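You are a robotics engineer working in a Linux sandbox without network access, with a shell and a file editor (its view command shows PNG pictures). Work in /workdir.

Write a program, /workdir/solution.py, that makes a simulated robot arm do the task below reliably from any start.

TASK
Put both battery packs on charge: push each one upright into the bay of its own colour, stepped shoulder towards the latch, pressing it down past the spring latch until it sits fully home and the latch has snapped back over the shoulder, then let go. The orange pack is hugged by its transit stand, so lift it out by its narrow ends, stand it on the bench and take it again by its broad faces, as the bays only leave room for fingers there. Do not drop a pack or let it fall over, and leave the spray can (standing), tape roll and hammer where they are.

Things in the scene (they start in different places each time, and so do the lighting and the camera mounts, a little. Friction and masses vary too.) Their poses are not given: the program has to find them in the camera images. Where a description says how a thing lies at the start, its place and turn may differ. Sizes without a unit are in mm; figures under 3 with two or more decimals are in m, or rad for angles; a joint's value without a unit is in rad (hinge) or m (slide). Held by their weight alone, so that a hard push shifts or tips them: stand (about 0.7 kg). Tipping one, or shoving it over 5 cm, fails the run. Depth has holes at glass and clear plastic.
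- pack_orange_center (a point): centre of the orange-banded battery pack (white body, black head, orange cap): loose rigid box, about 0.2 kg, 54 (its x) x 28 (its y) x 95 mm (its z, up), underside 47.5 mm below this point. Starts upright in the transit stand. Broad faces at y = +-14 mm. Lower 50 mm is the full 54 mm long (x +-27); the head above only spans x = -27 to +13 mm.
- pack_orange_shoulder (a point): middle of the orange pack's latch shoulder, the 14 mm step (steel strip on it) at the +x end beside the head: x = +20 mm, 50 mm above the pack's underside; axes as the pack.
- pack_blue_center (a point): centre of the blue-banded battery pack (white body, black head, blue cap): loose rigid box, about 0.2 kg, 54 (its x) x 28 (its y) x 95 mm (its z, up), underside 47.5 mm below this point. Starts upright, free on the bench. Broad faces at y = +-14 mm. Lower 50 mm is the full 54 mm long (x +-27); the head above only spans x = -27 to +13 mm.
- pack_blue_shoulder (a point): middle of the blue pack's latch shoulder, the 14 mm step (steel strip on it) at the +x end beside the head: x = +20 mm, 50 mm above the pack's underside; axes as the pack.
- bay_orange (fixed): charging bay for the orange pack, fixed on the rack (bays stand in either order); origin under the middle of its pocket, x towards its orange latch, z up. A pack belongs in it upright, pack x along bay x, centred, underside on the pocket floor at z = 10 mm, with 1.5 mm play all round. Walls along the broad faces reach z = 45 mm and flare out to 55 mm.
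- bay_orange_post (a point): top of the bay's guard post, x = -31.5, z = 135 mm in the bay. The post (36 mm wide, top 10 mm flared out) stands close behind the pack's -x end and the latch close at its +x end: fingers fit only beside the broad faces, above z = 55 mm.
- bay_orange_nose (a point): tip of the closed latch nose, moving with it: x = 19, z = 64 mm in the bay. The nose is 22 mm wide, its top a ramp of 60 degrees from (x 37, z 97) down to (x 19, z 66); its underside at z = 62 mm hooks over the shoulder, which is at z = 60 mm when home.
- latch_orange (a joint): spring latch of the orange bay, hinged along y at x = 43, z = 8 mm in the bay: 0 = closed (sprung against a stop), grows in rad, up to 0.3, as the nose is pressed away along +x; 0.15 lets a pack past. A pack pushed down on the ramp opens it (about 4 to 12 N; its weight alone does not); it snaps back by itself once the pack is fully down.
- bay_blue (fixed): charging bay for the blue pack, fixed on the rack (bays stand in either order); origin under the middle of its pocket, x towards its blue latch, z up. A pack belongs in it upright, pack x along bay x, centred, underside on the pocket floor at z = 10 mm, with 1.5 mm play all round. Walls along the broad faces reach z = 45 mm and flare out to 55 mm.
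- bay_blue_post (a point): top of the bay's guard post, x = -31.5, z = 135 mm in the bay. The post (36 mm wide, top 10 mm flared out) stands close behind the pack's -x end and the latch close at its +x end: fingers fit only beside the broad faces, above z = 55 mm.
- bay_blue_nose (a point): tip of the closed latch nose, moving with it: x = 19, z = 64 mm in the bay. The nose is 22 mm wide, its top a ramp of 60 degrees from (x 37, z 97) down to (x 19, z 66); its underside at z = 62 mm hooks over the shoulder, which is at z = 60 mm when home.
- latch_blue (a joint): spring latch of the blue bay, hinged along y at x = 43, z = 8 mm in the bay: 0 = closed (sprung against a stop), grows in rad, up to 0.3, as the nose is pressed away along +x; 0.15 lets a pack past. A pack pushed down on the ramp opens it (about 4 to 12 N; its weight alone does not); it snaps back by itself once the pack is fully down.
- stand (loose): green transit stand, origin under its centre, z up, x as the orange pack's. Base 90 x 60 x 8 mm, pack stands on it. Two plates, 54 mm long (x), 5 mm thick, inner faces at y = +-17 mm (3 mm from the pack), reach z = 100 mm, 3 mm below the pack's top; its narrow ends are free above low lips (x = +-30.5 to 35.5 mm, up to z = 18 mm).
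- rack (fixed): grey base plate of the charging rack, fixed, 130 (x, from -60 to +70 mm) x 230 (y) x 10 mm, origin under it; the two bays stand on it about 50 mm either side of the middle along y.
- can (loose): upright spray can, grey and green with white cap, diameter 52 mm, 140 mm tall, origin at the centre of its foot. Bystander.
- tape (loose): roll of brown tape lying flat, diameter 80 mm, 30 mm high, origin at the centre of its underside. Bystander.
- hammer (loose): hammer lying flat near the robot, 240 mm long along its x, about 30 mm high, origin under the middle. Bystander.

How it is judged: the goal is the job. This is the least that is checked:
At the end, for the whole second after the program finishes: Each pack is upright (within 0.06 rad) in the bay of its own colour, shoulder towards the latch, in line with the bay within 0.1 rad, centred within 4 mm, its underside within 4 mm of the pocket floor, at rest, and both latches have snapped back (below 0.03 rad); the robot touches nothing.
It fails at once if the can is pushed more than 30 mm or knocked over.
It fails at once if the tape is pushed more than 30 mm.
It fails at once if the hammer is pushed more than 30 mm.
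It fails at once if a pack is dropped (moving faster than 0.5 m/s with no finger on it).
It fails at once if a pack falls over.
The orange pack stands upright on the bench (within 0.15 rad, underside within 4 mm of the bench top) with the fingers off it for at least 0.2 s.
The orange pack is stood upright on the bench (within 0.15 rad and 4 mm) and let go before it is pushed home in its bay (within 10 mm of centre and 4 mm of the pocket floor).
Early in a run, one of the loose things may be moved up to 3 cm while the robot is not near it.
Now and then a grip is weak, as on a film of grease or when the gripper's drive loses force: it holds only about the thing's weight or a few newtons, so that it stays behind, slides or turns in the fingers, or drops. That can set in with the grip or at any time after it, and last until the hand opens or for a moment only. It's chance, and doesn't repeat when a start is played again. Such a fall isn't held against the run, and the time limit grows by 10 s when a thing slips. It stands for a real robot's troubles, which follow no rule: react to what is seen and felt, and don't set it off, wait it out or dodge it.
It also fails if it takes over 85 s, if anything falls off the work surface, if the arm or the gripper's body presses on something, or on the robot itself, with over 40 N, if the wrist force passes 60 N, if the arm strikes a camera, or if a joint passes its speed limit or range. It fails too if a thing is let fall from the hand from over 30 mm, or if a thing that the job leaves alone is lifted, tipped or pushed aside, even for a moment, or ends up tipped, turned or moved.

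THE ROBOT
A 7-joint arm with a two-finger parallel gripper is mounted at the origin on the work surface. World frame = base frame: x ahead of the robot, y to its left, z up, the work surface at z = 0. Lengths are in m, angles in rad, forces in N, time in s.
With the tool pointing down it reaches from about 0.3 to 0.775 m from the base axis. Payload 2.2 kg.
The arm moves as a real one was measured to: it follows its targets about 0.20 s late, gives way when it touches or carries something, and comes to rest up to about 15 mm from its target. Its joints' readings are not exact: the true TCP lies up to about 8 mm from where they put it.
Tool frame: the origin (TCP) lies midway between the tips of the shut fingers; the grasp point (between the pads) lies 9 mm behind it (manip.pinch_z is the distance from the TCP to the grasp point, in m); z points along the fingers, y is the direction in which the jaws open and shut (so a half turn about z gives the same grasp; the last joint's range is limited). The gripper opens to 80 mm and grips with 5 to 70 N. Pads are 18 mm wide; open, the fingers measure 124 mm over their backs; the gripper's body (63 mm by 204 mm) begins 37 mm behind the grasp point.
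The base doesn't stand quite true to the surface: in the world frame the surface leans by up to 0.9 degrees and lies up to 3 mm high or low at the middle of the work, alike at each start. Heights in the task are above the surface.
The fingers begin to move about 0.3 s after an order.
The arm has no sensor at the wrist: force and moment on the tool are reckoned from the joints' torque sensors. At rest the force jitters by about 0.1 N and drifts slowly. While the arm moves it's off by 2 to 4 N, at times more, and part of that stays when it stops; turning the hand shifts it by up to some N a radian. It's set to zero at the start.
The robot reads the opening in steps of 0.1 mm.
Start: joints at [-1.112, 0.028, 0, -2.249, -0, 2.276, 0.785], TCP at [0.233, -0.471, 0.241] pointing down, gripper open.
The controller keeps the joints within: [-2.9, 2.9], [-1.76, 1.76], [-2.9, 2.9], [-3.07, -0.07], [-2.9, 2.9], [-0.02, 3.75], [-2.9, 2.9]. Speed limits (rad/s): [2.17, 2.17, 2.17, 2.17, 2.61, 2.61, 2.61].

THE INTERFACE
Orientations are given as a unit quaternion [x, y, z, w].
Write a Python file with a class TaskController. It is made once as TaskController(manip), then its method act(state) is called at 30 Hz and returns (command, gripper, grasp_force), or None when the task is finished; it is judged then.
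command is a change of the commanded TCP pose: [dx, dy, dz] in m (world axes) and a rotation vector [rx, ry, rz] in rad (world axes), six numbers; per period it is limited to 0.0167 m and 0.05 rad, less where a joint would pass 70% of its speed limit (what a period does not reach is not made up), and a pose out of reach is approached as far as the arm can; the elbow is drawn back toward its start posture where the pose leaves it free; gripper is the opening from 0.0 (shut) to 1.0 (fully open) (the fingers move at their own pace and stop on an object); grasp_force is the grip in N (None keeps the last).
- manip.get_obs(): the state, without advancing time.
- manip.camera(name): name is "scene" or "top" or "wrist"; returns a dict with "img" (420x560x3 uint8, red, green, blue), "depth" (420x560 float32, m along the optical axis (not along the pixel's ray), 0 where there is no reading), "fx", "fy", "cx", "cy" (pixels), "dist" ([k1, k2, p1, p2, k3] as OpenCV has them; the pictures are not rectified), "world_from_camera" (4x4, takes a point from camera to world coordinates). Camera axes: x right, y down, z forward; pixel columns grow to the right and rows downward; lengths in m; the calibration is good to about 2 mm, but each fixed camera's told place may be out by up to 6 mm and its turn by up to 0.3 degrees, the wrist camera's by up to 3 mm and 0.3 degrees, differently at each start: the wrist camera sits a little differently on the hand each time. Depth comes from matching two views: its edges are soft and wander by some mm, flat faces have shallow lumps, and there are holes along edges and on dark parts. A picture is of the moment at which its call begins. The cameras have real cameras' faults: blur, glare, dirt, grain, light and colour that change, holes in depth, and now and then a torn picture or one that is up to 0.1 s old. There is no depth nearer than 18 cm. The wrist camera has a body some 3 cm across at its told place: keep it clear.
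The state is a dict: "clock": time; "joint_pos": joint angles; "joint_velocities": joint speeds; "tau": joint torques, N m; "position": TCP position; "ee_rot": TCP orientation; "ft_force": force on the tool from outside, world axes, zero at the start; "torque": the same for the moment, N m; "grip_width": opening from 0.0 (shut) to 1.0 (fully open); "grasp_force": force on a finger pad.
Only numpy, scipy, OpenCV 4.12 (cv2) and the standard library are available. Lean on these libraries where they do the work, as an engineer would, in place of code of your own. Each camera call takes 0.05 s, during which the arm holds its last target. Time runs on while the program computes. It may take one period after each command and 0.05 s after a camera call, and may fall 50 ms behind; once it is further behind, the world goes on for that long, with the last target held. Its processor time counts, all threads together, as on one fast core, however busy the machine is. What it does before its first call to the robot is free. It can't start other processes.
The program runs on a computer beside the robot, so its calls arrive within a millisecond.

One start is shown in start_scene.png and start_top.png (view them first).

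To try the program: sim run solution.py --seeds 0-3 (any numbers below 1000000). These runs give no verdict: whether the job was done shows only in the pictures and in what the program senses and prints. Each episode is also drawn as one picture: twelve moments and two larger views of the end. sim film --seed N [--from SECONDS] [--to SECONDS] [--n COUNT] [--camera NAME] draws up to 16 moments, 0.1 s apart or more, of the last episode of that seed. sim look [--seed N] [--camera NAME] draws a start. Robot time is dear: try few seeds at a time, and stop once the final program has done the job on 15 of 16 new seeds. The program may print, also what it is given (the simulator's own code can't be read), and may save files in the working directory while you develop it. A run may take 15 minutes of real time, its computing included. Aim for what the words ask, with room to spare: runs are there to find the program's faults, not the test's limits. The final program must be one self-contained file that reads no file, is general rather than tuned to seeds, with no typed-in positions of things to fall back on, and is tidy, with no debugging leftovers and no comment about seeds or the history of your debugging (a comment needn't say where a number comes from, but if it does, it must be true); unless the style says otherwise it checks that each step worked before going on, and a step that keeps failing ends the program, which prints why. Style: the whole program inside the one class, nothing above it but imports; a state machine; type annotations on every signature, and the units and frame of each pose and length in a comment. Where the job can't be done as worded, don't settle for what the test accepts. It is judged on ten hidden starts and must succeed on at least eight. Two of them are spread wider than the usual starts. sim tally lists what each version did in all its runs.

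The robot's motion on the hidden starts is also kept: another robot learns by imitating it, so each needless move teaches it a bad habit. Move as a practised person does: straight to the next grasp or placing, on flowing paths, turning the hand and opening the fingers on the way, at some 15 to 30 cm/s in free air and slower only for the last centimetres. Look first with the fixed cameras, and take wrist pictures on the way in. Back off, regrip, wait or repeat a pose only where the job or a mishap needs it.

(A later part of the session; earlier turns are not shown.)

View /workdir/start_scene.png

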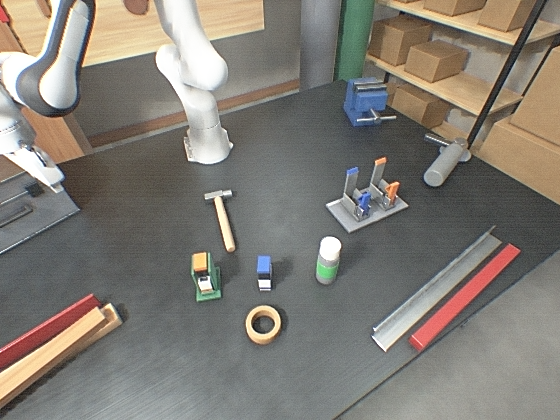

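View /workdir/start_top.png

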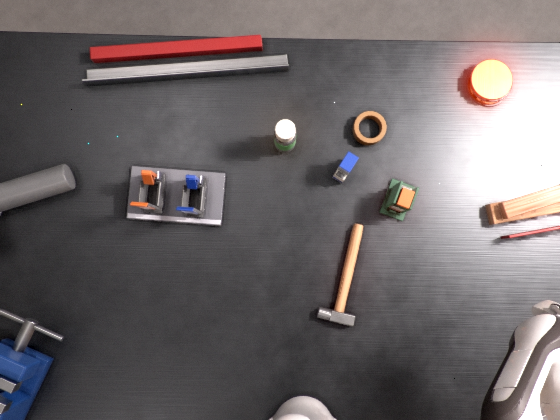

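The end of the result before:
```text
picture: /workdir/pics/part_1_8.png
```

View /workdir/pics/part_1_8.png

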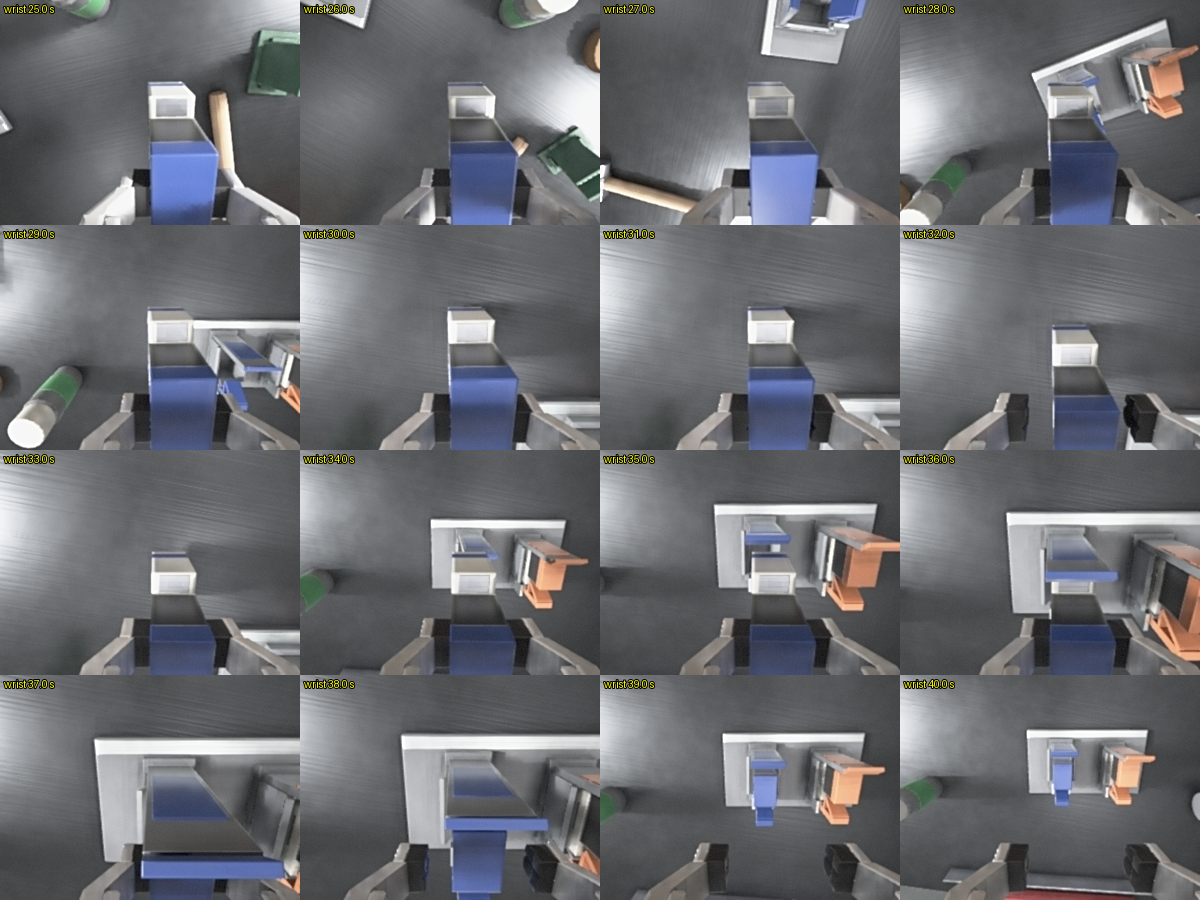

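```bash
cd /workdir; cat > dev/e2.py <<'E'
from ed import *
rep("    LOW = 0.040  # things lower than this above the bench don't take part in a match (m)\n","")
rep('''        skin: np.ndarray  # n x 3, points on the edges and faces
''','''        skin: np.ndarray  # n x 3, points on the edges and faces
        low: float  # what is lower than this above the bench takes no part in a match
''')
rep("corners[:, 2] = np.maximum(corners[:, 2], self.LOW)","corners[:, 2] = np.maximum(corners[:, 2], model.low)")
rep("        seen = np.maximum(view.points[window][..., 2], self.LOW)\n","""
        def faded(z: np.ndarray) -> np.ndarray:
            return z * np.clip((z - model.low) / 0.015, 0.0, 1.0)

        seen = faded(view.points[window][..., 2])
""")
rep("np.maximum(eye[2] + rays[2] / np.maximum(nearness, 1e-3), self.LOW).reshape","faded(eye[2] + rays[2] / np.maximum(nearness, 1e-3)).reshape")
rep("rendered = heights(place) - self.LOW","rendered = heights(place)")
rep("return self.Solid(planes, np.vstack(parts), skin[highest])","return self.Solid(planes, np.vstack(parts), skin[highest], min(0.032, skin[:, 2].max() - 0.018))")
rep("[0, 0, underside]]), stuck.skin)","[0, 0, underside]]), stuck.skin, stuck.low)")
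save()
E
python3 dev/e2.py; cat > dev/flip.py <<'E'
import sys,re; sys.path.insert(0,'/workdir')
from u import *
import solution
class M:
    def camera(s,k): return s.shot
m=M();c=solution.TaskController(m)
for i in range(1,10):
    log,ev,_=pickle.load(open(f'data/r{i}.pkl','rb'));c.camera_rays={};seen=set()
    for e in ev:
        g=re.search(r'(reach|carry|release) #(\d+) (track (\w+)|home \w+) \[(.*?)\]',e)
        if not g or (g[1]=='release' and g[4]):continue
        if (g[1],g[4]) in seen and g[4] and i!=9: continue
        seen.add((g[1],g[4]))
        m.shot=pickle.load(open(f'data/s{i}_{g[2]}.pkl','rb'))[4];v=c._look('wrist');p=np.array(g[5].split(),float)
        if g[4] is None:
            b,x=c._match(v,c.solids['charging'],p);print(i,g[2],'home %.3f %.3f'%(x,c._match(v,c.solids['unlatched'],b,0)[1]));continue
        mod=c.solids[{'orange':'stand','blue':'pack'}.get(g[4],'bay')]
        a=c._match(v,mod,p);b=c._match(v,mod,c._offset(p,-.014 if g[4]=='blue' else 0,0)+[0,0,np.pi])
        print(i,g[2],g[4],(a[0]-p).round(4),'%.3f flipped %.3f'%(a[1],b[1]))
m.shot=pickle.load(open('data/s9_19.pkl','rb'))[4];v=c._look('wrist')
for p in([.52,-.074,-.21],[.506,-.071,2.92]):print(c._match(v,c.solids['pack'],np.array(p)))
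cv2.imwrite('pics/t.png',hcol(m.shot))
E
export OMP_NUM_THREADS=1 OPENBLAS_NUM_THREADS=1; python3 dev/flip.py; python3 dev/off.py | grep can
```

```text
1 2 orange [0.0002 0.0001 0.0093] 0.017 flipped 0.147
1 9 bay_orange [-0.0005  0.0003 -0.0001] 0.075 flipped 0.432
1 15 home 0.047 0.117
1 16 blue [-0.0001 -0.     -0.01  ] 0.020 flipped 0.125
1 21 bay_blue [0. 0. 0.] 0.062 flipped 0.630
1 27 home 0.035 0.122
2 2 orange [0. 0. 0.] 0.017 flipped 0.158
2 9 bay_orange [ 0.     -0.     -0.0027] 0.073 flipped 0.539
2 14 home 0.059 0.138
2 15 blue [-0.0002  0.     -0.0005] 0.029 flipped 0.125
2 18 bay_blue [ 0.     -0.0001 -0.0044] 0.087 flipped 0.560
2 23 home 0.042 0.100
3 2 orange [-0.0002 -0.      0.0008] 0.031 flipped 0.190
3 9 bay_orange [0. 0. 0.] 0.063 flipped 0.545
3 14 home 0.048 0.135
3 15 blue [-0.0002 -0.0003 -0.0109] 0.017 flipped 0.084
3 20 bay_blue [ 0.     -0.0002 -0.0038] 0.075 flipped 0.553
3 24 home 0.045 0.112
4 2 orange [ 0.0001  0.0002 -0.0037] 0.025 flipped 0.181
4 9 bay_orange [ 0.0001 -0.0001 -0.0009] 0.081 flipped 0.558
4 15 home 0.047 0.120
4 16 blue [-0.     -0.0004 -0.0001] 0.023 flipped 0.131
4 21 bay_blue [ 0.     -0.      0.0025] 0.077 flipped 0.558
4 26 home 0.036 0.120
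5 2 orange [ 0.0001  0.0001 -0.0073] 0.018 flipped 0.139
5 8 bay_orange [ 0.0002 -0.0003 -0.0024] 0.073 flipped 0.555
5 14 home 0.032 0.118
5 15 blue [ 0.0003 -0.0002  0.0251] 0.023 flipped 0.107
5 22 bay_blue [ 0.0001 -0.0001 -0.0004] 0.093 flipped 0.537
5 26 home 0.030 0.108
6 2 orange [-0.0003  0.0001 -0.0007] 0.026 flipped 0.138
6 8 bay_orange [0. 0. 0.] 0.076 flipped 0.533
6 14 home 0.039 0.114
6 15 blue [-0.     -0.0003 -0.0036] 0.026 flipped 0.085
6 20 bay_blue [0.0002 0.     0.0028] 0.058 flipped 0.546
6 24 home 0.038 0.086
7 2 orange [0.0001 0.0001 0.0027] 0.022 flipped 0.188
7 9 bay_orange [0. 0. 0.] 0.083 flipped 0.418
7 14 home 0.038 0.118
7 15 blue [-0.0004 -0.     -0.0215] 0.024 flipped 0.126
7 18 bay_blue [ 0.0001 -0.0001 -0.0004] 0.077 flipped 0.540
7 23 home 0.043 0.104
8 2 orange [0. 0. 0.] 0.023 flipped 0.148
8 8 bay_orange [-0.     -0.0003 -0.0068] 0.074 flipped 0.519
8 13 home 0.055 0.121
8 14 blue [ 0.0002 -0.0002 -0.0016] 0.024 flipped 0.087
8 18 bay_blue [0. 0. 0.] 0.074 flipped 0.474
8 21 home 0.045 0.132
9 2 orange [0. 0. 0.] 0.020 flipped 0.131
9 3 orange [-0.0001  0.0001 -0.0023] 0.021 flipped 0.136
9 4 orange [-0.0002 -0.     -0.006 ] 0.021 flipped 0.153
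9 5 orange [0. 0. 0.] 0.018 flipped 0.149
9 6 orange [0. 0. 0.] 0.021 flipped 0.145
9 9 bay_orange [ 0.     -0.     -0.0011] 0.069 flipped 0.540
9 10 bay_orange [ 0.0001 -0.0002 -0.0024] 0.065 flipped 0.533
9 11 bay_orange [-0.0003  0.0001 -0.0014] 0.058 flipped 0.521
9 12 bay_orange [0.     0.     0.0027] 0.095 flipped 0.551
9 14 home 0.040 0.117
9 15 blue [-0.      0.0002  0.0268] 0.028 flipped 0.084
9 16 blue [-0.      0.     -0.0023] 0.023 flipped 0.084
9 17 blue [0. 0. 0.] 0.025 flipped 0.065
9 18 blue [-0.     -0.      0.0012] 0.028 flipped 0.060
9 20 blue [ 0.0006 -0.     -0.0071] 0.053 flipped 0.026
9 21 blue [ 0.0001 -0.0002  0.0012] 0.060 flipped 0.025
9 22 blue [0. 0. 0.] 0.060 flipped 0.019
9 23 bay_blue [-0.0002  0.     -0.0058] 0.076 flipped 0.622
9 24 bay_blue [0. 0. 0.] 0.059 flipped 0.488
9 25 bay_blue [0. 0. 0.] 0.080 flipped inf
9 27 bay_blue [-0.0004 -0.0001  0.0124] 0.050 flipped 0.662
9 28 bay_blue [-0.0003 -0.0005 -0.0109] 0.024 flipped inf
9 29 bay_blue [0.0001 0.0003 0.0218] 0.039 flipped inf
9 30 bay_blue [ 0.0001 -0.0001 -0.0003] 0.028 flipped inf
9 31 home 0.132 0.116
9 32 home 0.160 0.151
9 33 home 0.112 0.093
(array([ 0.5195, -0.0741, -0.2278]), 0.01993579914375117)
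(array([ 0.5065, -0.0708,  2.9137]), 0.05926307188069209)
0 1.47 [0.06, 0.08, 0.09, 0.14] {'can': [0.667, 0.003, -2.442], 'orange': [0.508, -0.337, 0.312], 'blue': [0.589, -0.121, 1.038], 'bay_blue': [0.608, 0.221, -0.301], 'bay_orange': [0.579, 0.125, -0.301]} orange
1 1.40 [0.1, 0.06, 0.09, 0.15] {'can': [0.718, -0.012, -3.049], 'orange': [0.595, -0.229, -0.278], 'blue': [0.64, -0.01, -1.074], 'bay_blue': [0.55, 0.326, 0.077], 'bay_orange': [0.558, 0.226, 0.077]} orange
2 1.49 [0.08, 0.07, 0.08, 0.18] {'can': [0.672, -0.026, -2.541], 'orange': [0.572, -0.324, -0.397], 'blue': [0.572, -0.138, -2.802], 'bay_blue': [0.533, 0.313, 0.311], 'bay_orange': [0.564, 0.218, 0.311]} orange
3 1.35 [0.07, 0.07, 0.07, 0.15] {'can': [0.709, 0.03, -2.356], 'orange': [0.528, -0.322, 0.674], 'blue': [0.442, -0.141, 0.392], 'bay_blue': [0.507, 0.266, -0.26], 'bay_orange': [0.481, 0.17, -0.26]} orange
4 1.37 [0.08, 0.07, 0.06, 0.14] {'can': [0.701, 0.01, -1.963], 'orange': [0.495, -0.291, 0.532], 'blue': [0.494, -0.122, 2.566], 'bay_blue': [0.531, 0.263, -0.237], 'bay_orange': [0.508, 0.166, -0.237]} orange
5 1.33 [0.07, 0.06, 0.08, 0.16] {'can': [0.648, 0.002, -2.406], 'orange': [0.506, -0.239, -0.294], 'blue': [0.499, -0.076, -0.103], 'bay_blue': [0.542, 0.266, 0.113], 'bay_orange': [0.53, 0.366, 0.113]} orange
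6 1.35 [0.08, 0.08, 0.11, 0.15] {'can': [0.73, -0.025, -2.46], 'orange': [0.532, -0.331, -0.172], 'blue': [0.508, -0.031, -1.074], 'bay_blue': [0.508, 0.157, -0.15], 'bay_orange': [0.523, 0.255, -0.15]} orange
7 1.25 [0.09, 0.06, 0.08, 0.14] {'can': [0.692, 0.006, -2.222], 'orange': [0.547, -0.319, 0.557], 'blue': [0.554, -0.051, -1.178], 'bay_blue': [0.578, 0.304, -0.132], 'bay_orange': [0.565, 0.204, -0.132]} orange
8 1.19 [0.07, 0.08, 0.08, 0.16] {'can': [0.686, -0.027, -3.142], 'orange': [0.573, -0.293, -0.328], 'blue': [0.582, -0.112, 0.546], 'bay_blue': [0.541, 0.195, 0.234], 'bay_orange': [0.518, 0.292, 0.234]} orange
9 1.40 [0.08, 0.08, 0.07, 0.19] {'can': [0.656, 0.023, -3.142], 'orange': [0.471, -0.358, 0.182], 'blue': [0.544, -0.109, 2.678], 'bay_blue': [0.459, 0.169, -0.234], 'bay_orange': [0.482, 0.266, -0.234]} orange
10 1.34 [0.07, 0.06, 0.07, 0.19] {'can': [0.701, 0.008, -2.336], 'orange': [0.555, -0.277, -0.427], 'blue': [0.597, -0.189, -1.879], 'bay_blue': [0.591, 0.269, -0.206], 'bay_orange': [0.57, 0.171, -0.206]} orange
11 1.56 [0.08, 0.08, 0.08, 0.16] {'can': [0.734, 0.017, -2.356], 'orange': [0.61, -0.255, -0.289], 'blue': [0.484, 0.044, 2.547], 'bay_blue': [0.621, 0.186, 0.122], 'bay_orange': [0.609, 0.285, 0.122]} orange
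```

```bash
cd /workdir; cp solution.py dev/v1.py; cat > dev/e3.py <<'E'
from ed import *
between('''        survey -> choose''','''    Things are found''','''        survey -> choose -> reach -> grip -> carry -> push -> release -> choose ... -> done
        grip (narrow ends) -> stand_down -> regrip -> grip (broad faces)
        grip gone weak at lift-off -> put_back -> grip
        pack turned in the fingers or jammed -> stand_down -> search -> choose
        pack lost, missed or not home -> search -> choose
        too many mishaps -> failed

''')
rep('''        low: float  # what is lower than this above the bench takes no part in a match
''','''        top: np.ndarray  # middle of the top face
''')
rep('''        broad: bool  # by the broad faces, as the bay needs
''','''        fits_bay: bool  # upright and by the broad faces

    @dataclass
    class Rest:
        """How a pack stands or lies at its place."""

        support: str  # "stand", "bench" or "bay"
        underside: float = 0.0  # above the bench (m)
        posture: str = "upright"
''')
rep('''        self.solids = self._build_solids()
''','''        self.postures = self._build_postures()
        self.solids = self._build_solids()
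''')
between('''        self.rests_on = {''','''        self.mishaps''','''        self.rests = {"orange": self.Rest("stand", self.STAND_FLOOR), "blue": self.Rest("bench")}
''')
rep('''"push": self._push, "release": self._release, "search": self._search,''','''"push": self._push, "release": self._release, "put_back": self._put_back, "search": self._search,''')
between('''    def _reach(''','''    def _fail(''','''    def _reach(self) -> Step:
        """Brings the open fingers round the pack, homing in with the wrist camera."""
        pack, rest, model = self.pack, self.rests[self.pack], self._model(self.pack)
        lying = rest.posture != "upright"
        top = rest.underside + self.solids[rest.posture].top[2]
        planned_for = self.places[pack]

        def approach() -> np.ndarray:
            nonlocal planned_for
            moved = self.places[pack] - planned_for
            if np.hypot(*moved[:2]) > 0.018 or abs(self._wrap(moved[2])) > 0.5:
                planned_for = self.places[pack]
                self.grasp, _ = self._plan_grasp(pack)
            self.opening = self.grasp.width + 2 * self.FINGER_GAP
            if lying:  # the camera needs the hand upright
                return self._pose_for(self._pack_frame(pack, 0.18)) * [1, 1, 1, 1, 0, 0]
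            return self._pose_for(self._pack_frame(pack, self.GRASP_DEPTH + 0.012))

        yield from self._travel(approach(), max(top + 0.14, 0.23))
        if not (yield from self._home_in(pack, model, approach, top + 0.09)):
            return self._mishap("the wrist camera doesn't find it", "search")
        if rest.support != "bench":
            self.places["stand" if rest.support == "stand" else "bay_" + pack] = self.places[pack].copy()
        if lying:
            self._move(self._pose_for(self._pack_frame(pack, 0.05)), speed=0.12)
        if not (yield from self._until(lambda: self._lined_up(0.007, 0.1) and self._left()[2] < 0.045, 4.0)):
            return self._mishap("the arm doesn't get to it", "search")
        self._move(self._pose_for(self._pack_frame(pack)), speed=0.045)
        unloaded = self._force()
        yield from self._until(lambda: self._force() - unloaded > 10.0 or not self.strokes, 3.0)
        if self._force() - unloaded > 10.0:
            self._halt()
            return self._mishap("the fingers met something on the way down", "search")
        return "grip"

    def _grip(self) -> Step:
        """Shuts the fingers and checks that the pack is firmly between them."""
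        yield from self._until(lambda: self._lined_up(0.003, 0.05), 0.8)
        self.opening = 0.0
        if not self.grasp.fits_bay:
            yield from self._look_again()
        yield from self._until(lambda: not self._weak(), 1.2)
        if abs(self._width() - self.grasp.width) > 0.004:
            return self._mishap("the fingers missed it", "search")
        self.holding, self.shift = True, np.zeros(3)
        if self._weak():
            return self._mishap("the grip is weak", "put_back")
        if not self.grasp.fits_bay:
            return "stand_down"
        return "push" if self.rests[self.pack].support == "bay" else "carry"

    def _stand_down(self) -> Step:
        """Stands the held pack on a free piece of bench and lets go."""
        pack = self.pack
        spot = self._free_spot()
        if spot is None:
            return self._fail("there is no free place on the bench")
        if not (yield from self._travel(self._pose_for(self._frame(spot, 0.0)), self._carry_height(spot))):
            return self._slipped()
        view = self._look("wrist")
        if view and abs(self.goal[4]) < 0.5:
            self.world_from_bench = view.world_from_bench
            self._update_map(view)
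            if self._room_on_bench()[self._cells(spot[:2])] < self.PACK_LENGTH / 2 + self.MARGIN:
                return self._mishap("the place chosen for it is taken", "stand_down")
        yield from self._lower(self._frame(spot, 0.0))
        if self._lost():
            return self._slipped()
        as_planned = not self.grasp.fits_bay and self.rests[pack].posture == "upright"
        self.places[pack], self.rests[pack] = spot, self.Rest("bench")
        if not (yield from self._let_go(self.STROKE)):
            return self._fail("the fingers don't open")
        return "regrip" if as_planned else "search"

    def _regrip(self) -> Step:
        """Turns the open hand round the standing pack's head to face its broad sides."""
        self.grasp, _ = self._plan_grasp(self.pack)
        self._move(self._pose_for(self._pack_frame(self.pack)))
        yield from self._until(lambda: self._left()[3] < 0.25, 4.0)
        self.opening = self.grasp.width + 2 * self.FINGER_GAP
        yield from self._until(lambda: not self.strokes, 2.0)
        return "grip"

    def _carry(self) -> Step:
        """Takes the pack to its bay and lowers it between post and latch."""
        bay = "bay_" + self.pack

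        def pose_at(rise: float, ahead: float) -> np.ndarray:
            return self._pose_for(self._frame(self._offset(self.places[bay], ahead, 0.0), self.BAY_FLOOR + rise))

        if not (yield from self._travel(pose_at(0.0, 0.0), self.TRAVEL_Z)):
            return self._slipped()
        seen = yield from self._home_in(bay, self.solids["bay"], lambda: pose_at(self.POST_RISE + 0.010, 0.003), 0.0)
        if self._lost():
            return self._slipped()
        if np.linalg.norm(self.shift) > self.MAX_SHIFT:
            return self._mishap("it turned in the fingers", "stand_down")
        if not (seen and (yield from self._until(lambda: self._lined_up(0.006, 0.06), 2.0))):
            return self._mishap("it isn't lined up with its bay", "carry")
        self._move(pose_at(self.RAMP_RISE, 0.0005), speed=0.07)
        yield from self._until(lambda: self._left()[2] < 0.040 and self._lined_up(0.003, 0.04), 2.0)
        return "push"

    def _push(self) -> Step:
        """Presses the pack past the latch until the pocket floor pushes back."""
        bay = self.places["bay_" + self.pack]
        home = self._pose_for(self._frame(bay, self.BAY_FLOOR))
        unloaded = self._force()
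        self.trimming[2] = 0.0

        def stopped() -> bool:
            to_go = self.pose[2] - home[2]
            if to_go < 0.045:  # between the walls, which now do the steering
                self.trimming[:] = 0.0
            limit = self.SEAT_FORCE if to_go < 0.002 else self.JAM_FORCE
            return self._force() - unloaded > limit or to_go < -0.006 or self._lost()

        self._move(home + [0, 0, 0.008, 0, 0, 0], speed=0.055)
        yield from self._until(lambda: stopped() or self._left()[2] < 0.020, 3.0)
        if not stopped():
            self._move(home - [0, 0, 0.030, 0, 0, 0], speed=0.030)
            yield from self._until(lambda: stopped() or self._settled(), 3.0)
        self._halt()
        self.places[self.pack], self.rests[self.pack] = bay.copy(), self.Rest("bay", self.BAY_FLOOR)
        if self._lost():
            return self._slipped()
        if self.pose[2] > home[2] + self.GRASP_DEPTH:  # more than it can have slid in the fingers
            return self._mishap("it jammed in the bay", "stand_down")
        return "release"

    def _release(self) -> Step:
        """Lets go, and checks on the way up that the pack is home and the latch shut."""
        if not (yield from self._let_go(self.PACK_WIDTH + 2 * self.FINGER_GAP)):
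            return self._fail("the fingers don't open")
        self._rise(self.TRAVEL_Z - 0.02)
        if len(self.to_do) > 1:
            yield from self._look_again()
        yield from self._until(lambda: self._height() > self.BAY_FLOOR + self.PACK_HEIGHT + 0.085, 2.0)
        for _ in range(3):
            view = self._look("wrist")
            if view and self._is_home(view):
                self.to_do.remove(self.pack)
                return "choose"
            yield
        return self._mishap("it isn't home and latched", "search")

    def _put_back(self) -> Step:
        """Sets a weakly held pack back where it was taken from, for a fresh grip."""
        self._brake()
        yield from self._until(lambda: self._lost() or self._settled(), 1.0)
        if not self._lost():
            yield from self._lower(self._pack_frame(self.pack))
        if self._lost():
            return "search"
        if not (yield from self._let_go(self.grasp.width + 2 * self.FINGER_GAP)):
            return self._fail("the fingers don't open")
        self._move(self._pose_for(self._pack_frame(self.pack)), speed=0.045)
        yield from self._until(self._settled, 2.0)
        return "grip"

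    def _search(self) -> Step:
        """Rises with open fingers and finds where the pack has got to."""
        self._brake()
        self.holding = False
        self.opening = max(self.opening, self.grasp.width + 2 * self.FINGER_GAP)
        yield from self._until(lambda: self.obs["grasp_force"] < 1.0, 1.0)
        over_bay = np.linalg.norm(self.goal[:2] - self.places["bay_" + self.pack][:2]) < 0.08
        height = max(self._height(), 0.31 if over_bay else 0.23)
        self._rise(height)
        if abs(self.goal[4]) > 0.1:
            yield from self._until(lambda: self._height() > 0.16, 2.0)
            self._move(self.goal * [1, 1, 1, 1, 0, 0])
        yield from self._until(lambda: self._height() > height - 0.02 and self._nearly_above(0.01, 0.1), 3.0)
        for camera in ("wrist", "scene", "top") * 4:
            view = self._look(camera)
            if view and self._find_pack(view):
                return "choose"
            yield
        return self._fail(f"the {self.pack} pack is nowhere it can be taken from")

    def _slipped(self) -> str:
        if self._lost():
            return self._mishap("it slipped out of the fingers", "search")
        return self._mishap("the grip went weak", "put_back")

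    def _mishap(self, what: str, remedy: str) -> str:
        """Counts a step that didn't work; goes on to the remedy state unless there have been too many."""
        print(f"{self.obs['clock']:.1f} s, {self.pack} pack: {what}.")
        self.mishaps[self.pack] += 1
        if self.mishaps[self.pack] > self.MAX_MISHAPS:
            return self._fail(f"the {self.pack} pack keeps going wrong; last, {what}")
        return remedy

''')
between('''    def _travel(''','''    def _home_in(''','''    def _travel(self, target: np.ndarray, height: float) -> Step:
        """Arcs to above the target pose, height (m) over the bench, and returns when nearly there.

        The sideways stroke starts as soon as it would clear everything. False if the grip on a held
        pack goes weak before that, or the pack is lost.
        """
        taken_from = self._pose_for(self._pack_frame(self.pack))
        lifting_off = self.holding and np.linalg.norm(taken_from[:3] - self.goal[:3]) < 0.01

        def slipping() -> bool:
            return self._lost() or (lifting_off and self._weak())

        self._rise(height, 0.12 if lifting_off and self.rests[self.pack].support != "bench" else self.SPEED)
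        across = np.r_[target[:2], self.goal[2], target[3:]]
        yield from self._until(lambda: slipping() or self._way_is_clear(across), 2.0)
        if slipping():
            return False
        self._move(across)
        yield from self._until(lambda: self._lost() or self._nearly_above(0.05, 0.3), 8.0)
        return not self._lost()

    def _lower(self, bench_from_pack: np.ndarray) -> Step:
        """Lowers the held pack to the frame, until its support is felt to take the weight or the pack is lost."""
        down = self._pose_for(bench_from_pack)
        up = np.r_[self.world_from_bench[:3, 2], 0.0, 0.0, 0.0]
        if self.goal[2] > down[2] + 0.014:
            self._move(down + 0.014 * up, speed=0.17)
            yield from self._until(lambda: self._lost() or self._left()[2] < 0.020, 3.0)
        unloaded = self._force()
        self.trimming[2] = 0.0

        def touching() -> bool:
            return self._force() - unloaded > (3.0 if self.pose[2] < down[2] + 0.001 else 7.0)

        if not self._lost():
            self._move(down - 0.008 * up, speed=0.025)
            yield from self._until(lambda: self._lost() or touching() or self._settled(), 3.0)
        self._halt()

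    def _let_go(self, opening: float) -> Step:
        """Opens the fingers (m); True once they are off the pack."""
        self.holding, self.opening = False, opening
        off = yield from self._until(lambda: self._width() > self.grasp.width + 0.008, 1.5)
        self.trimming[:] = 1.0
        return off

''')
rep("np.linalg.norm(self.shift) > 0.008):","np.linalg.norm(self.shift) > self.MAX_SHIFT):")
rep("    GRIP_FORCE = 60.0\n","    GRASP_DEPTH = 0.020  # TCP below the top of the pack\n    MAX_SHIFT = 0.008  # of the held pack's foot, beyond which it counts as turned\n    GRIP_FORCE = 60.0\n")
between('''        loose = {"can": "can"}''','''    def _until(''','''        for name in ["can"] + [pack for pack in self.to_do if pack != self.pack]:
            yield
            place = self._track(view, self.solids["can"] if name == "can" else self._model(name), self.places[name], name)
            if place is not None:
                self.places[name] = place
                if name == "orange" and self.rests[name].support == "stand":
                    self.places["stand"] = place.copy()

''')
between('''    def _grasp(''','''    def _free_spot(''','''    def _grasp(self, broad: bool, turn: float, lean: float = 0.0, depth: float = GRASP_DEPTH) -> Grasp:
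        """A grasp on the head: turn is 0 or pi, lean is about the jaws' axis, depth (m) is below the top."""
        fits_bay = broad and lean == 0.0
        x = 0.001 if fits_bay else self.HEAD_X  # pack frame; forward of the head's middle keeps the body off the post
        yaw = turn + (0.0 if broad else np.pi / 2)
        pose = np.array([x, 0.0, self.PACK_HEIGHT - depth, yaw, lean, 0.0])
        return self.Grasp(self._matrix(pose), self.PACK_WIDTH if broad else self.HEAD_LENGTH, fits_bay)

    def _grasp_options(self, pack: str) -> list[tuple[Grasp, float]]:
        """The ways to take the pack as it rests, each with a cost in rad of turning that it is worth to avoid."""
        rest, turns = self.rests[pack], (0.0, np.pi)
        if rest.posture != "upright":  # leaned part of the way, so that the hand can also stand it up
            leaned = [(self._grasp(broad, turn, side * lean), 10 * lean)
                      for broad, turn, side, lean in product((True, False), turns, (1, -1), (0.8, 1.05))]
            return [option for option in leaned if (self.postures[rest.posture] @ option[0].pack_from_tool)[2, 2] < -0.5]
        options = []
        if rest.support != "stand":
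            at_home = self._frame(self.places["bay_" + pack], self.BAY_FLOOR) @ self._grasp(True, 0.0).pack_from_tool
            by_can = self._room(at_home[None], self.PACK_WIDTH, self._obstacles(["can"]))[0] < self.MARGIN / 2
            options += [(self._grasp(True, turn, depth=0.014 if by_can else self.GRASP_DEPTH), turn / 3) for turn in turns]
        if rest.support != "bay":
            options += [(self._grasp(False, turn, lean), 8.0 + 10 * abs(lean))
                        for turn, lean in product(turns, (0.0, 0.3, -0.3))]
        return options

    def _plan_grasp(self, pack: str) -> tuple[Grasp, float]:
        """The grasp with room for the hand and the least turning, and that room (m).

        A pack whose broad faces can't be reached is taken by its narrow ends, to be stood down again.
        """
        rest, bay = self.rests[pack], self.places["bay_" + pack]
        around = {"stand": {"stand"}, "bay": {"bay_orange", "bay_blue"}, "bench": set()}[rest.support]
        obstacles = self._obstacles(self.places.keys() - {pack} - around)
        if rest.posture != "upright":
            obstacles = np.vstack([obstacles * [1, 1, share] for share in (0.3, 0.6, 1.0)] + [self._clutter(pack)])
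        rated = []
        for grasp, cost in self._grasp_options(pack):
            at_pack = self._pack_frame(pack) @ grasp.pack_from_tool
            room = self._room(at_pack[None], grasp.width + 2 * self.FINGER_GAP, obstacles)[0]
            first = self._reachable(self._vector(at_pack), self.goal[3])
            last = self._reachable(self._vector(self._frame(bay, 0.0) @ grasp.pack_from_tool), first[3])
            stretch = np.linalg.norm(self._apply(at_pack, np.array([0.0, 0.0, -self.WRIST]))[:2]) - self.REACH
            cost += abs(first[3] - self.goal[3]) + abs(last[3] - first[3]) + 1000 * self._yaw_excess(first)
            cost += 4000 * max(0.0, self.MARGIN - room) + 200 * max(0.0, stretch)
            rated.append((cost, grasp, room))
        return min(rated, key=lambda option: option[0])[1:]

''')
rep("    YAW_RANGE =","    WRIST, REACH = 0.22, 0.70  # the wrist lies this far behind the TCP, and should stay this near the base axis\n    YAW_RANGE =")
between('''        room = self._room_on_bench() - 0.040''','''    def _way_is_clear(''','''        overhang = self.WRIST * np.hypot(*self.grasp.pack_from_tool[:2, 2])  # of a leaned hand
        room = self._room_on_bench() - 0.040
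        for name, place in self.places.items():
            if name != self.pack:
                sweep = 0.150 if name == "can" or name.startswith("bay") else 0.100  # of the body or the fingers
                room = np.minimum(room, np.linalg.norm(xy - place[:2], axis=-1) - sweep - overhang / 4)
        radius = np.linalg.norm(xy, axis=-1)
        cost = np.linalg.norm(xy - self.goal[:2], axis=-1) + np.linalg.norm(xy - bay[:2], axis=-1)
        cost -= 4 * np.minimum(room, 0.030)
        cost[(room < 0.005) | (radius < 0.38 + overhang / 3) | (radius > self.REACH - overhang)] = np.inf
        if np.isinf(cost.min()):
            return None
        spot = np.r_[xy.reshape(-1, 2)[cost.argmin()], bay[2]]
        yaw = self._pose_for(self._frame(spot, 0.0))[3]
        wanted = self.goal[3] if overhang > 0.1 else yaw  # a far-leaned hand is better not swung round
        bearing = np.arctan2(spot[1], spot[0])
        spot[2] += np.clip(wanted, self.YAW_RANGE[0] + bearing + 0.1, self.YAW_RANGE[1] + bearing - 0.1) - yaw
        return spot

    def _carry_height(self, place: np.ndarray) -> float:
        """TCP height (m above the bench) at which the held pack clears all on the straight way to the place."""
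        way = np.linspace(self.goal[:2], place[:2], 20)
        points = self._obstacles(self.places.keys() - {self.pack})
        lying = self.rests[self.pack].posture != "upright"
        close = np.linalg.norm(points[:, None, :2] - way, axis=-1).min(axis=1) < (0.15 if lying else 0.07)
        return max(points[close, 2].max(initial=0.0), 0.05) + 0.03 + self.grasp.pack_from_tool[2, 3]

''')
rep("self._obstacles(without=(self.pack,) if self.holding else ()))","self._obstacles(self.places.keys() - in_hand))")
rep("        room = self._room(frames,","        in_hand = {self.pack} if self.holding else set()\n        room = self._room(frames,")
between('''    def _obstacles(''','''    def _room(''','''    def _obstacles(self, names: Iterable[str]) -> np.ndarray:
        """Points on the tops of the named things, bench frame (m)."""
        clouds = []
        for name in names:
            if name in self.rests:
                model, height = self.rests[name].posture, self.rests[name].underside
            else:
                model, height = {"stand": "plates", "can": "can"}.get(name, "bay"), 0.0
            clouds.append(self._apply(self._frame(self.places[name], height), self.solids[model].skin))
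        return np.vstack(clouds)

    def _clutter(self, pack: str) -> np.ndarray:
        """Points (bench frame, m) at the height of hammer and tape on the taken cells round a lying pack."""
        xy = np.argwhere(self.taken) * self.MAP_CELL + self.MAP_CORNER
        local = np.abs((xy - self.places[pack][:2]) @ self._frame(self.places[pack], 0.0)[:2, :2])
        beside = (local > np.array([self.PACK_HEIGHT, self.PACK_LENGTH]) / 2 + 0.015).any(axis=1)
        xy = xy[beside & (local.max(axis=1) < 0.2)]
        return np.c_[xy, np.full(len(xy), 0.025)]

''')
rep("(0.068, -0.015, -0.092, 0.015, 0.015, 0.015),\n","(0.068, -0.015, -0.092, 0.015, 0.015, 0.015),\n            (0.0, 0.0, -0.220, 0.060, 0.060, 0.075),\n")
between('''    def _pose_for(''','''        if self.holding:
            frame[:3, 3]''','''    def _pack_frame(self, pack: str, rise: float = 0.0) -> np.ndarray:
        """bench_from_pack for the pack where it rests, raised by rise (m)."""
        rest = self.rests[pack]
        return self._frame(self.places[pack], rest.underside + rise) @ self.postures[rest.posture]

    def _pose_for(self, bench_from_pack: np.ndarray) -> np.ndarray:
        """The pose at which the present grasp has the pack at that frame."""
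        frame = self.world_from_bench @ bench_from_pack @ self.grasp.pack_from_tool
''')
rep('''    def _halt(self)''','''    def _brake(self) -> None:
        """Ends the path where it has got to; the arm coasts on to there."""
        self.goal, self.path_end = self._planned(self.obs["clock"]), self.obs["clock"]
        self.strokes.clear()

    def _halt(self)''')
rep('''    def _lost(self)''','''    def _weak(self) -> bool:
        return self.obs["grasp_force"] < self.GRIP_FORCE / 2

    def _lost(self)''')
between('''        wanted = (  # model''','''        bays = [''','''        latches = [(0.036, self.BAY_OFFSET), (0.036, -self.BAY_OFFSET)]  # their tops, rack frame (m)
        wanted = (("can", 0.140, 21e-4), ("stand", 0.102, 21e-4), ("upright", 0.095, 11e-4), ("rack", 0.100, 6e-4))
        found = {}
        for name, height, area in wanted:  # height (m) and area (m^2) of the top, as seen from above
            tops = [xy for xy, z, size in blobs if abs(z - height) < 0.015 and 0.5 < size / area < 1.7]
            anchors = latches if name == "rack" else [self.solids[name].top[:2]]
            found[name], misfit = self._best_match([top, scene], self.solids[name], tops, anchors)
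            if misfit > 0.35:
                return False
''')
rep('found["pack"]','found["upright"]')
between('''    def _find_pack(''','''        _, labels, stats''','''    def _find_pack(self, view: View) -> bool:
        """Looks for the pack being worked on in its bay, in the stand and on the bench, and notes how it rests."""
        pack, bay = self.pack, self.places["bay_" + self.pack]
        underside = self._top_height(view, bay) - self.PACK_HEIGHT
        if underside > self.BAY_FLOOR - 0.005:
            place, misfit = self._match(view, self._in_bay(underside), bay)
            if misfit < 0.25:
                self.places[pack], self.rests[pack] = place, self.Rest("bay", underside)
                return True
        if pack == "orange":
            place = self._track(view, self.solids["stand"], self.places["stand"], "stand")
            if place is not None and abs(self._top_height(view, place) - self.PACK_HEIGHT - self.STAND_FLOOR) < 0.008:
                self.places[pack], self.rests[pack] = place, self.Rest("stand", self.STAND_FLOOR)
                return True
        others = np.array([place[:2] for name, place in self.places.items() if name != pack])
        fits = []
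        for posture in self.postures:
            model = self.solids[posture]
            tops = [xy for xy, z, _ in self._blobs(view, 0.65 * model.top[2], 0.02 if model.top[2] > 0.04 else 0.036)
                    if abs(z - model.top[2]) < 0.008 and np.linalg.norm(others - xy, axis=1).min() > 0.05]
            fits.append((*self._best_match([view], model, tops, [model.top[:2]]), posture))
        place, misfit, posture = min(fits, key=lambda fit: fit[1])
        if misfit < 0.2:
            self.places[pack], self.rests[pack] = place, self.Rest("bench", 0.0, posture)
        return misfit < 0.2

    def _blobs(self, view: View, above: float, thinnest: float = 0.0) -> list[tuple[np.ndarray, float, float]]:
        """Things in reach that rise over above (m) and are wider than thinnest (m).

        For each, the middle of its top (bench x, y), its height (m) and its area (m^2).
        """
        mask = ((view.points[..., 2] > above) & view.valid).astype(np.uint8)
        mask = cv2.morphologyEx(mask, cv2.MORPH_CLOSE, np.ones((3, 3)))
        across = max(1, int(thinnest * view.shot["fx"] / np.median(view.shot["depth"][::8, ::8])))
        mask = cv2.morphologyEx(mask, cv2.MORPH_OPEN, cv2.getStructuringElement(cv2.MORPH_ELLIPSE, (across, across)))
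''')
rep("cv2.connectedComponentsWithStats(cv2.morphologyEx(mask, cv2.MORPH_CLOSE, np.ones((3, 3))))","cv2.connectedComponentsWithStats(mask)")
between('''    def _track(''','''    def _best_match(''','''    def _track(self, view: View, model: Solid, expected: np.ndarray, name: str) -> Optional[np.ndarray]:
        """The place of the named thing, expected near a place that a loose thing may have left by a few cm."""
        place, misfit = self._match(view, model, expected)
        if not name.startswith("bay"):
            close_up = view.camera == "wrist"
            if misfit > 0.1:
                tops = [xy for xy, z, _ in self._blobs(view, 0.7 * model.top[2])
                        if abs(z - model.top[2]) < 0.012 and np.linalg.norm(xy - expected[:2]) < 0.06]
                fits = [self._match(view, model, self._offset(np.r_[xy, expected[2]], *-model.top[:2])) for xy in tops]
                if close_up and all(fit[1] > 0.1 for fit in fits):
                    fits.append(self._best_match([view], model, tops, [model.top[:2]]))
                place, misfit = min([(place, misfit)] + fits, key=lambda fit: fit[1])
            if close_up:
                turned = self._match(view, model, self._end_for_end(place, model))
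                place, misfit = min((place, misfit), turned, key=lambda fit: fit[1])
        return place if misfit < 0.25 else None

    def _end_for_end(self, place: np.ndarray, model: Solid) -> np.ndarray:
        """The place with the model given half a turn about the middle of its top."""
        turned = self._offset(place, *2 * model.top[:2])
        return np.r_[turned[:2], self._wrap(turned[2] + np.pi)]

''')
rep('''            order = np.argsort(sum(map(rough, views, sweeps)))
            fits += [refine(sweeps[0][i]) for i in (order[0], (order[0] + 8) % 16)]
''','''            fits.append(refine(sweeps[0][np.argmin(sum(map(rough, views, sweeps)))]))
            fits.append(refine(self._end_for_end(min(fits, key=lambda fit: fit[1])[0][0], model)))
''')
rep("anchors: Sequence[tuple[float, float]])","anchors: Sequence[Sequence[float]])")
rep("anchor: tuple[float, float])","anchor: Sequence[float])")
rep('''        corners = model.corners.copy()
        corners[:, 2] = np.maximum(corners[:, 2], model.low)''','''        low = min(0.032, model.top[2] - 0.018)  # leaves out hammer, tape and base plates where it can (m)
        corners = model.corners.copy()
        corners[:, 2] = np.maximum(corners[:, 2], low)''')
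rep("(z - model.low)","(z - low)")
rep('''        rim = np.arange''','''        rim = np.arange''')
rep('''            "pack": pack,
''','')
rep('''        return {name: self._solid(parts) for''','''        for posture, frame in self.postures.items():
            shapes[posture] = [self._apply(frame, part) for part in pack]
        return {name: self._solid(parts) for''')
rep('''    def _build_solids(''','''    def _build_postures(self) -> dict[str, np.ndarray]:
        """For each way a pack can rest, the transform from the pack frame to that of its place."""
        postures = {"upright": np.eye(4)}
        for quarter, name in enumerate(("on_front", "on_right", "on_back", "on_left")):
            frame = np.eye(4)
            frame[:3, :3] = Rotation.from_euler("yx", [np.pi / 2, quarter * np.pi / 2]).as_matrix()
            frame[:3, 3] = -self.PACK_HEIGHT / 2, 0.0, (self.PACK_WIDTH if quarter % 2 else self.PACK_LENGTH) / 2
            postures[name] = frame
        return postures

    def _build_solids(''')
between('''    def _in_bay(''','''    @staticmethod
    def _frame(''','''    def _model(self, pack: str) -> Solid:
        """The pack as it rests, with the stand or bay round it."""
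        rest = self.rests[pack]
        if rest.support == "bay":
            return self._in_bay(rest.underside)
        return self.solids["stand" if rest.support == "stand" else rest.posture]

    def _in_bay(self, underside: float) -> Solid:
        """A bay with a pack stuck in it, its underside (m) above the bench."""
        stuck = self.solids["unlatched"]
        planes = stuck.planes.copy()
        planes[-2:, :, 3] -= planes[-2:, :, 2] * (underside - self.BAY_FLOOR)  # the pack's two parts come last
        corners = np.vstack([stuck.corners, self.solids["upright"].corners + [0.0, 0.0, underside]])
        return self.Solid(planes, corners, stuck.skin, stuck.top)

    def _solid(self, parts: list[np.ndarray]) -> Solid:
        """The union of the convex hulls of the parts (corners, m)."""
        faces = [np.unique(ConvexHull(part).equations.round(7), axis=0) for part in parts]
        planes = np.array([np.resize(f, (max(map(len, faces)), 4)) for f in faces])
        skin = np.vstack([np.linspace(a, b, 9) for part in parts for a, b in combinations(part, 2)])
        skin = skin[np.argsort(-skin[:, 2] - 0.01 * np.hypot(*skin.T[:2]))]
        _, highest = np.unique(np.rint(skin[:, :2] / 0.006), axis=0, return_index=True)
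        corners = np.vstack(parts)
        crown = corners[corners[:, 2] > corners[:, 2].max() - 0.005]
        return self.Solid(planes, corners, skin[highest], np.r_[crown[:, :2].mean(axis=0), crown[:, 2].max()])

''')
import ed
ed.s=ed.s.replace('self.solids["pack"]','self.solids["upright"]')
save()
E
python3 dev/e3.py; sed -i 's/s.grasp.broad/s.grasp.fits_bay/' dev/wrap.txt; sed -i 's/g.broad/g.fits_bay/' dev/off.py; grep -n "rests_on\|\.underside\[" solution.py; export OMP_NUM_THREADS=1 OPENBLAS_NUM_THREADS=1; python3 dev/off.py | cut -c1-220; rm data/s[0-9]*_*; bash dev/run.sh 8-15 | grep -v drawn
```

```text
0 1.57 [0.06, 0.08, 0.09, 0.14] {'can': [0.667, 0.003, -2.442], 'orange': [0.508, -0.337, 0.313], 'blue': [0.589, -0.121, 1.038], 'bay_blue': [0.608, 0.221, -0.301], 'bay_orange': [0.579, 0.125, -0.301]} orange
      orange False [-0.007  0.     0.075 -1.571  0.     0.   ] 0.131      blue True [ 0.001  0.     0.075  0.     0.    -0.   ] 0.039  spot [ 0.32   -0.32   -0.3009]
1 1.35 [0.1, 0.06, 0.09, 0.15] {'can': [0.718, -0.012, -3.049], 'orange': [0.595, -0.229, -0.272], 'blue': [0.64, -0.01, -1.074], 'bay_blue': [0.55, 0.326, 0.077], 'bay_orange': [0.558, 0.226, 0.077]} orange
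      orange False [-0.007  0.     0.075 -1.571  0.     0.   ] 0.176      blue False [-0.007  0.     0.075  1.571 -0.3   -0.   ] 0.027  spot [ 0.45   -0.005   0.0774]
2 1.35 [0.08, 0.07, 0.08, 0.18] {'can': [0.672, -0.026, -2.541], 'orange': [0.572, -0.324, -0.404], 'blue': [0.572, -0.138, -2.802], 'bay_blue': [0.533, 0.313, 0.311], 'bay_orange': [0.564, 0.218, 0.311]} orange
      orange False [-0.007  0.     0.075 -1.571  0.     0.   ] 0.125      blue True [0.001 0.    0.075 3.142 0.    0.   ] 0.042  spot [ 0.305 -0.32   0.311]
3 1.52 [0.07, 0.07, 0.07, 0.15] {'can': [0.709, 0.03, -2.356], 'orange': [0.528, -0.321, 0.653], 'blue': [0.442, -0.141, 0.392], 'bay_blue': [0.507, 0.266, -0.26], 'bay_orange': [0.481, 0.17, -0.26]} orange
      orange False [-0.007  0.     0.075 -1.571  0.     0.   ] 0.151      blue True [ 0.001  0.     0.075  0.     0.    -0.   ] 0.073  spot [ 0.33   -0.22   -0.2598]
4 1.30 [0.08, 0.07, 0.06, 0.14] {'can': [0.701, 0.01, -1.963], 'orange': [0.495, -0.291, 0.536], 'blue': [0.494, -0.122, 2.566], 'bay_blue': [0.531, 0.263, -0.237], 'bay_orange': [0.508, 0.166, -0.237]} orange
      orange False [-0.007  0.     0.075 -1.571  0.     0.   ] 0.091      blue True [0.001 0.    0.075 3.142 0.    0.   ] 0.056  spot [ 0.33   -0.245  -0.2368]
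5 1.20 [0.07, 0.06, 0.08, 0.16] {'can': [0.648, 0.002, -2.406], 'orange': [0.506, -0.239, -0.289], 'blue': [0.499, -0.076, -0.103], 'bay_blue': [0.542, 0.266, 0.113], 'bay_orange': [0.53, 0.366, 0.113]} orange
      orange False [-0.007  0.     0.075 -1.571  0.     0.   ] 0.11      blue True [ 0.001  0.     0.075  0.     0.    -0.   ] 0.039  spot [ 0.295  -0.295   0.1131]
6 1.37 [0.08, 0.08, 0.11, 0.15] {'can': [0.73, -0.025, -2.46], 'orange': [0.532, -0.331, -0.168], 'blue': [0.508, -0.031, -1.074], 'bay_blue': [0.508, 0.157, -0.15], 'bay_orange': [0.523, 0.255, -0.15]} orange
      orange False [-0.007  0.     0.075 -1.571  0.     0.   ] 0.243      blue True [ 0.001  0.     0.075  0.     0.    -0.   ] 0.092  spot [ 0.335  -0.215  -0.1495]
7 1.28 [0.09, 0.06, 0.08, 0.14] {'can': [0.692, 0.006, -2.222], 'orange': [0.547, -0.319, 0.555], 'blue': [0.554, -0.051, -1.178], 'bay_blue': [0.578, 0.304, -0.132], 'bay_orange': [0.565, 0.204, -0.132]} orange
      orange False [-0.007  0.     0.075 -1.571  0.     0.   ] 0.189      blue True [ 0.001  0.     0.075  0.     0.    -0.   ] 0.021  spot [ 0.26   -0.415  -0.1315]
8 1.26 [0.07, 0.08, 0.08, 0.16] {'can': [0.686, -0.027, -3.142], 'orange': [0.573, -0.293, -0.332], 'blue': [0.582, -0.112, 0.546], 'bay_blue': [0.541, 0.195, 0.234], 'bay_orange': [0.518, 0.292, 0.234]} orange
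      orange False [-0.007  0.     0.075 -1.571  0.     0.   ] 0.117      blue True [ 0.001  0.     0.075  0.     0.    -0.   ] 0.026  spot [ 0.3    -0.29    0.2344]
9 1.38 [0.08, 0.08, 0.07, 0.19] {'can': [0.656, 0.023, -3.142], 'orange': [0.471, -0.358, 0.182], 'blue': [0.544, -0.109, 2.678], 'bay_blue': [0.459, 0.169, -0.234], 'bay_orange': [0.482, 0.266, -0.234]} orange
      orange False [-0.007  0.     0.075 -1.571  0.     0.   ] 0.179      blue True [0.001 0.    0.075 3.142 0.    0.   ] 0.041  spot [ 0.39   -0.005  -0.2338]
10 1.40 [0.07, 0.06, 0.07, 0.19] {'can': [0.701, 0.008, -2.336], 'orange': [0.555, -0.277, -0.428], 'blue': [0.597, -0.189, -1.879], 'bay_blue': [0.591, 0.269, -0.206], 'bay_orange': [0.57, 0.171, -0.206]} orange
      orange False [-0.007  0.     0.075 -1.571  0.     0.   ] 0.062      blue True [ 0.001  0.     0.075  0.     0.    -0.   ] 0.045  spot [ 0.375  -0.2    -0.2063]
11 1.50 [0.08, 0.08, 0.08, 0.16] {'can': [0.734, 0.017, -2.356], 'orange': [0.61, -0.255, -0.302], 'blue': [0.484, 0.044, 2.547], 'bay_blue': [0.621, 0.186, 0.122], 'bay_orange': [0.609, 0.285, 0.122]} orange
      orange False [-0.007  0.     0.075 -1.571  0.     0.   ] 0.213      blue True [0.001 0.    0.075 3.142 0.    0.   ] 0.055  spot [ 0.3    -0.335   0.1221]
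seed 8: ran (28.28 s, 0.2 s of it while the program computed)
  peaks (forces smoothed over 0.04 s; joint_speed as a share of its limit): {'wrist_N': 16.15, 'joint_speed': 0.5}
  printed:
    Both packs are home and latched.
    log 10
seed 9: ran (30.13 s, 0.27 s of it while the program computed)
  peaks (forces smoothed over 0.04 s; joint_speed as a share of its limit): {'wrist_N': 13.18, 'joint_speed': 0.59}
  printed:
    Both packs are home and latched.
    log 11
seed 10: ran (29.3 s, 0.22 s of it while the program computed)
  peaks (forces smoothed over 0.04 s; joint_speed as a share of its limit): {'wrist_N': 16.45, 'joint_speed': 0.5}
  printed:
    Both packs are home and latched.
    log 12
seed 11: ran (31.77 s, 0.23 s of it while the program computed)
  peaks (forces smoothed over 0.04 s; joint_speed as a share of its limit): {'wrist_N': 16.39, 'joint_speed': 0.5}
  printed:
    20.1 s, blue pack: the grip went weak.
    Both packs are home and latched.
    log 13
seed 12: ran (26.38 s, 0.22 s of it while the program computed)
  peaks (forces smoothed over 0.04 s; joint_speed as a share of its limit): {'wrist_N': 15.75, 'joint_speed': 0.5}
  printed:
    Both packs are home and latched.
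    log 14
seed 13: ran (27.32 s, 0.24 s of it while the program computed)
  peaks (forces smoothed over 0.04 s; joint_speed as a share of its limit): {'wrist_N': 9.77, 'joint_speed': 0.5}
  printed:
    Both packs are home and latched.
    log 15
seed 14: ran (28.52 s, 0.28 s of it while the program computed)
  peaks (forces smoothed over 0.04 s; joint_speed as a share of its limit): {'wrist_N': 16.72, 'joint_speed': 0.68}
  printed:
    Both packs are home and latched.
    log 17
seed 15: ran (28.17 s, 0.25 s of it while the program computed)
  peaks (forces smoothed over 0.04 s; joint_speed as a share of its limit): {'wrist_N': 17.12, 'joint_speed': 0.58}
  printed:
    Both packs are home and latched.
    log 16
8 run
```

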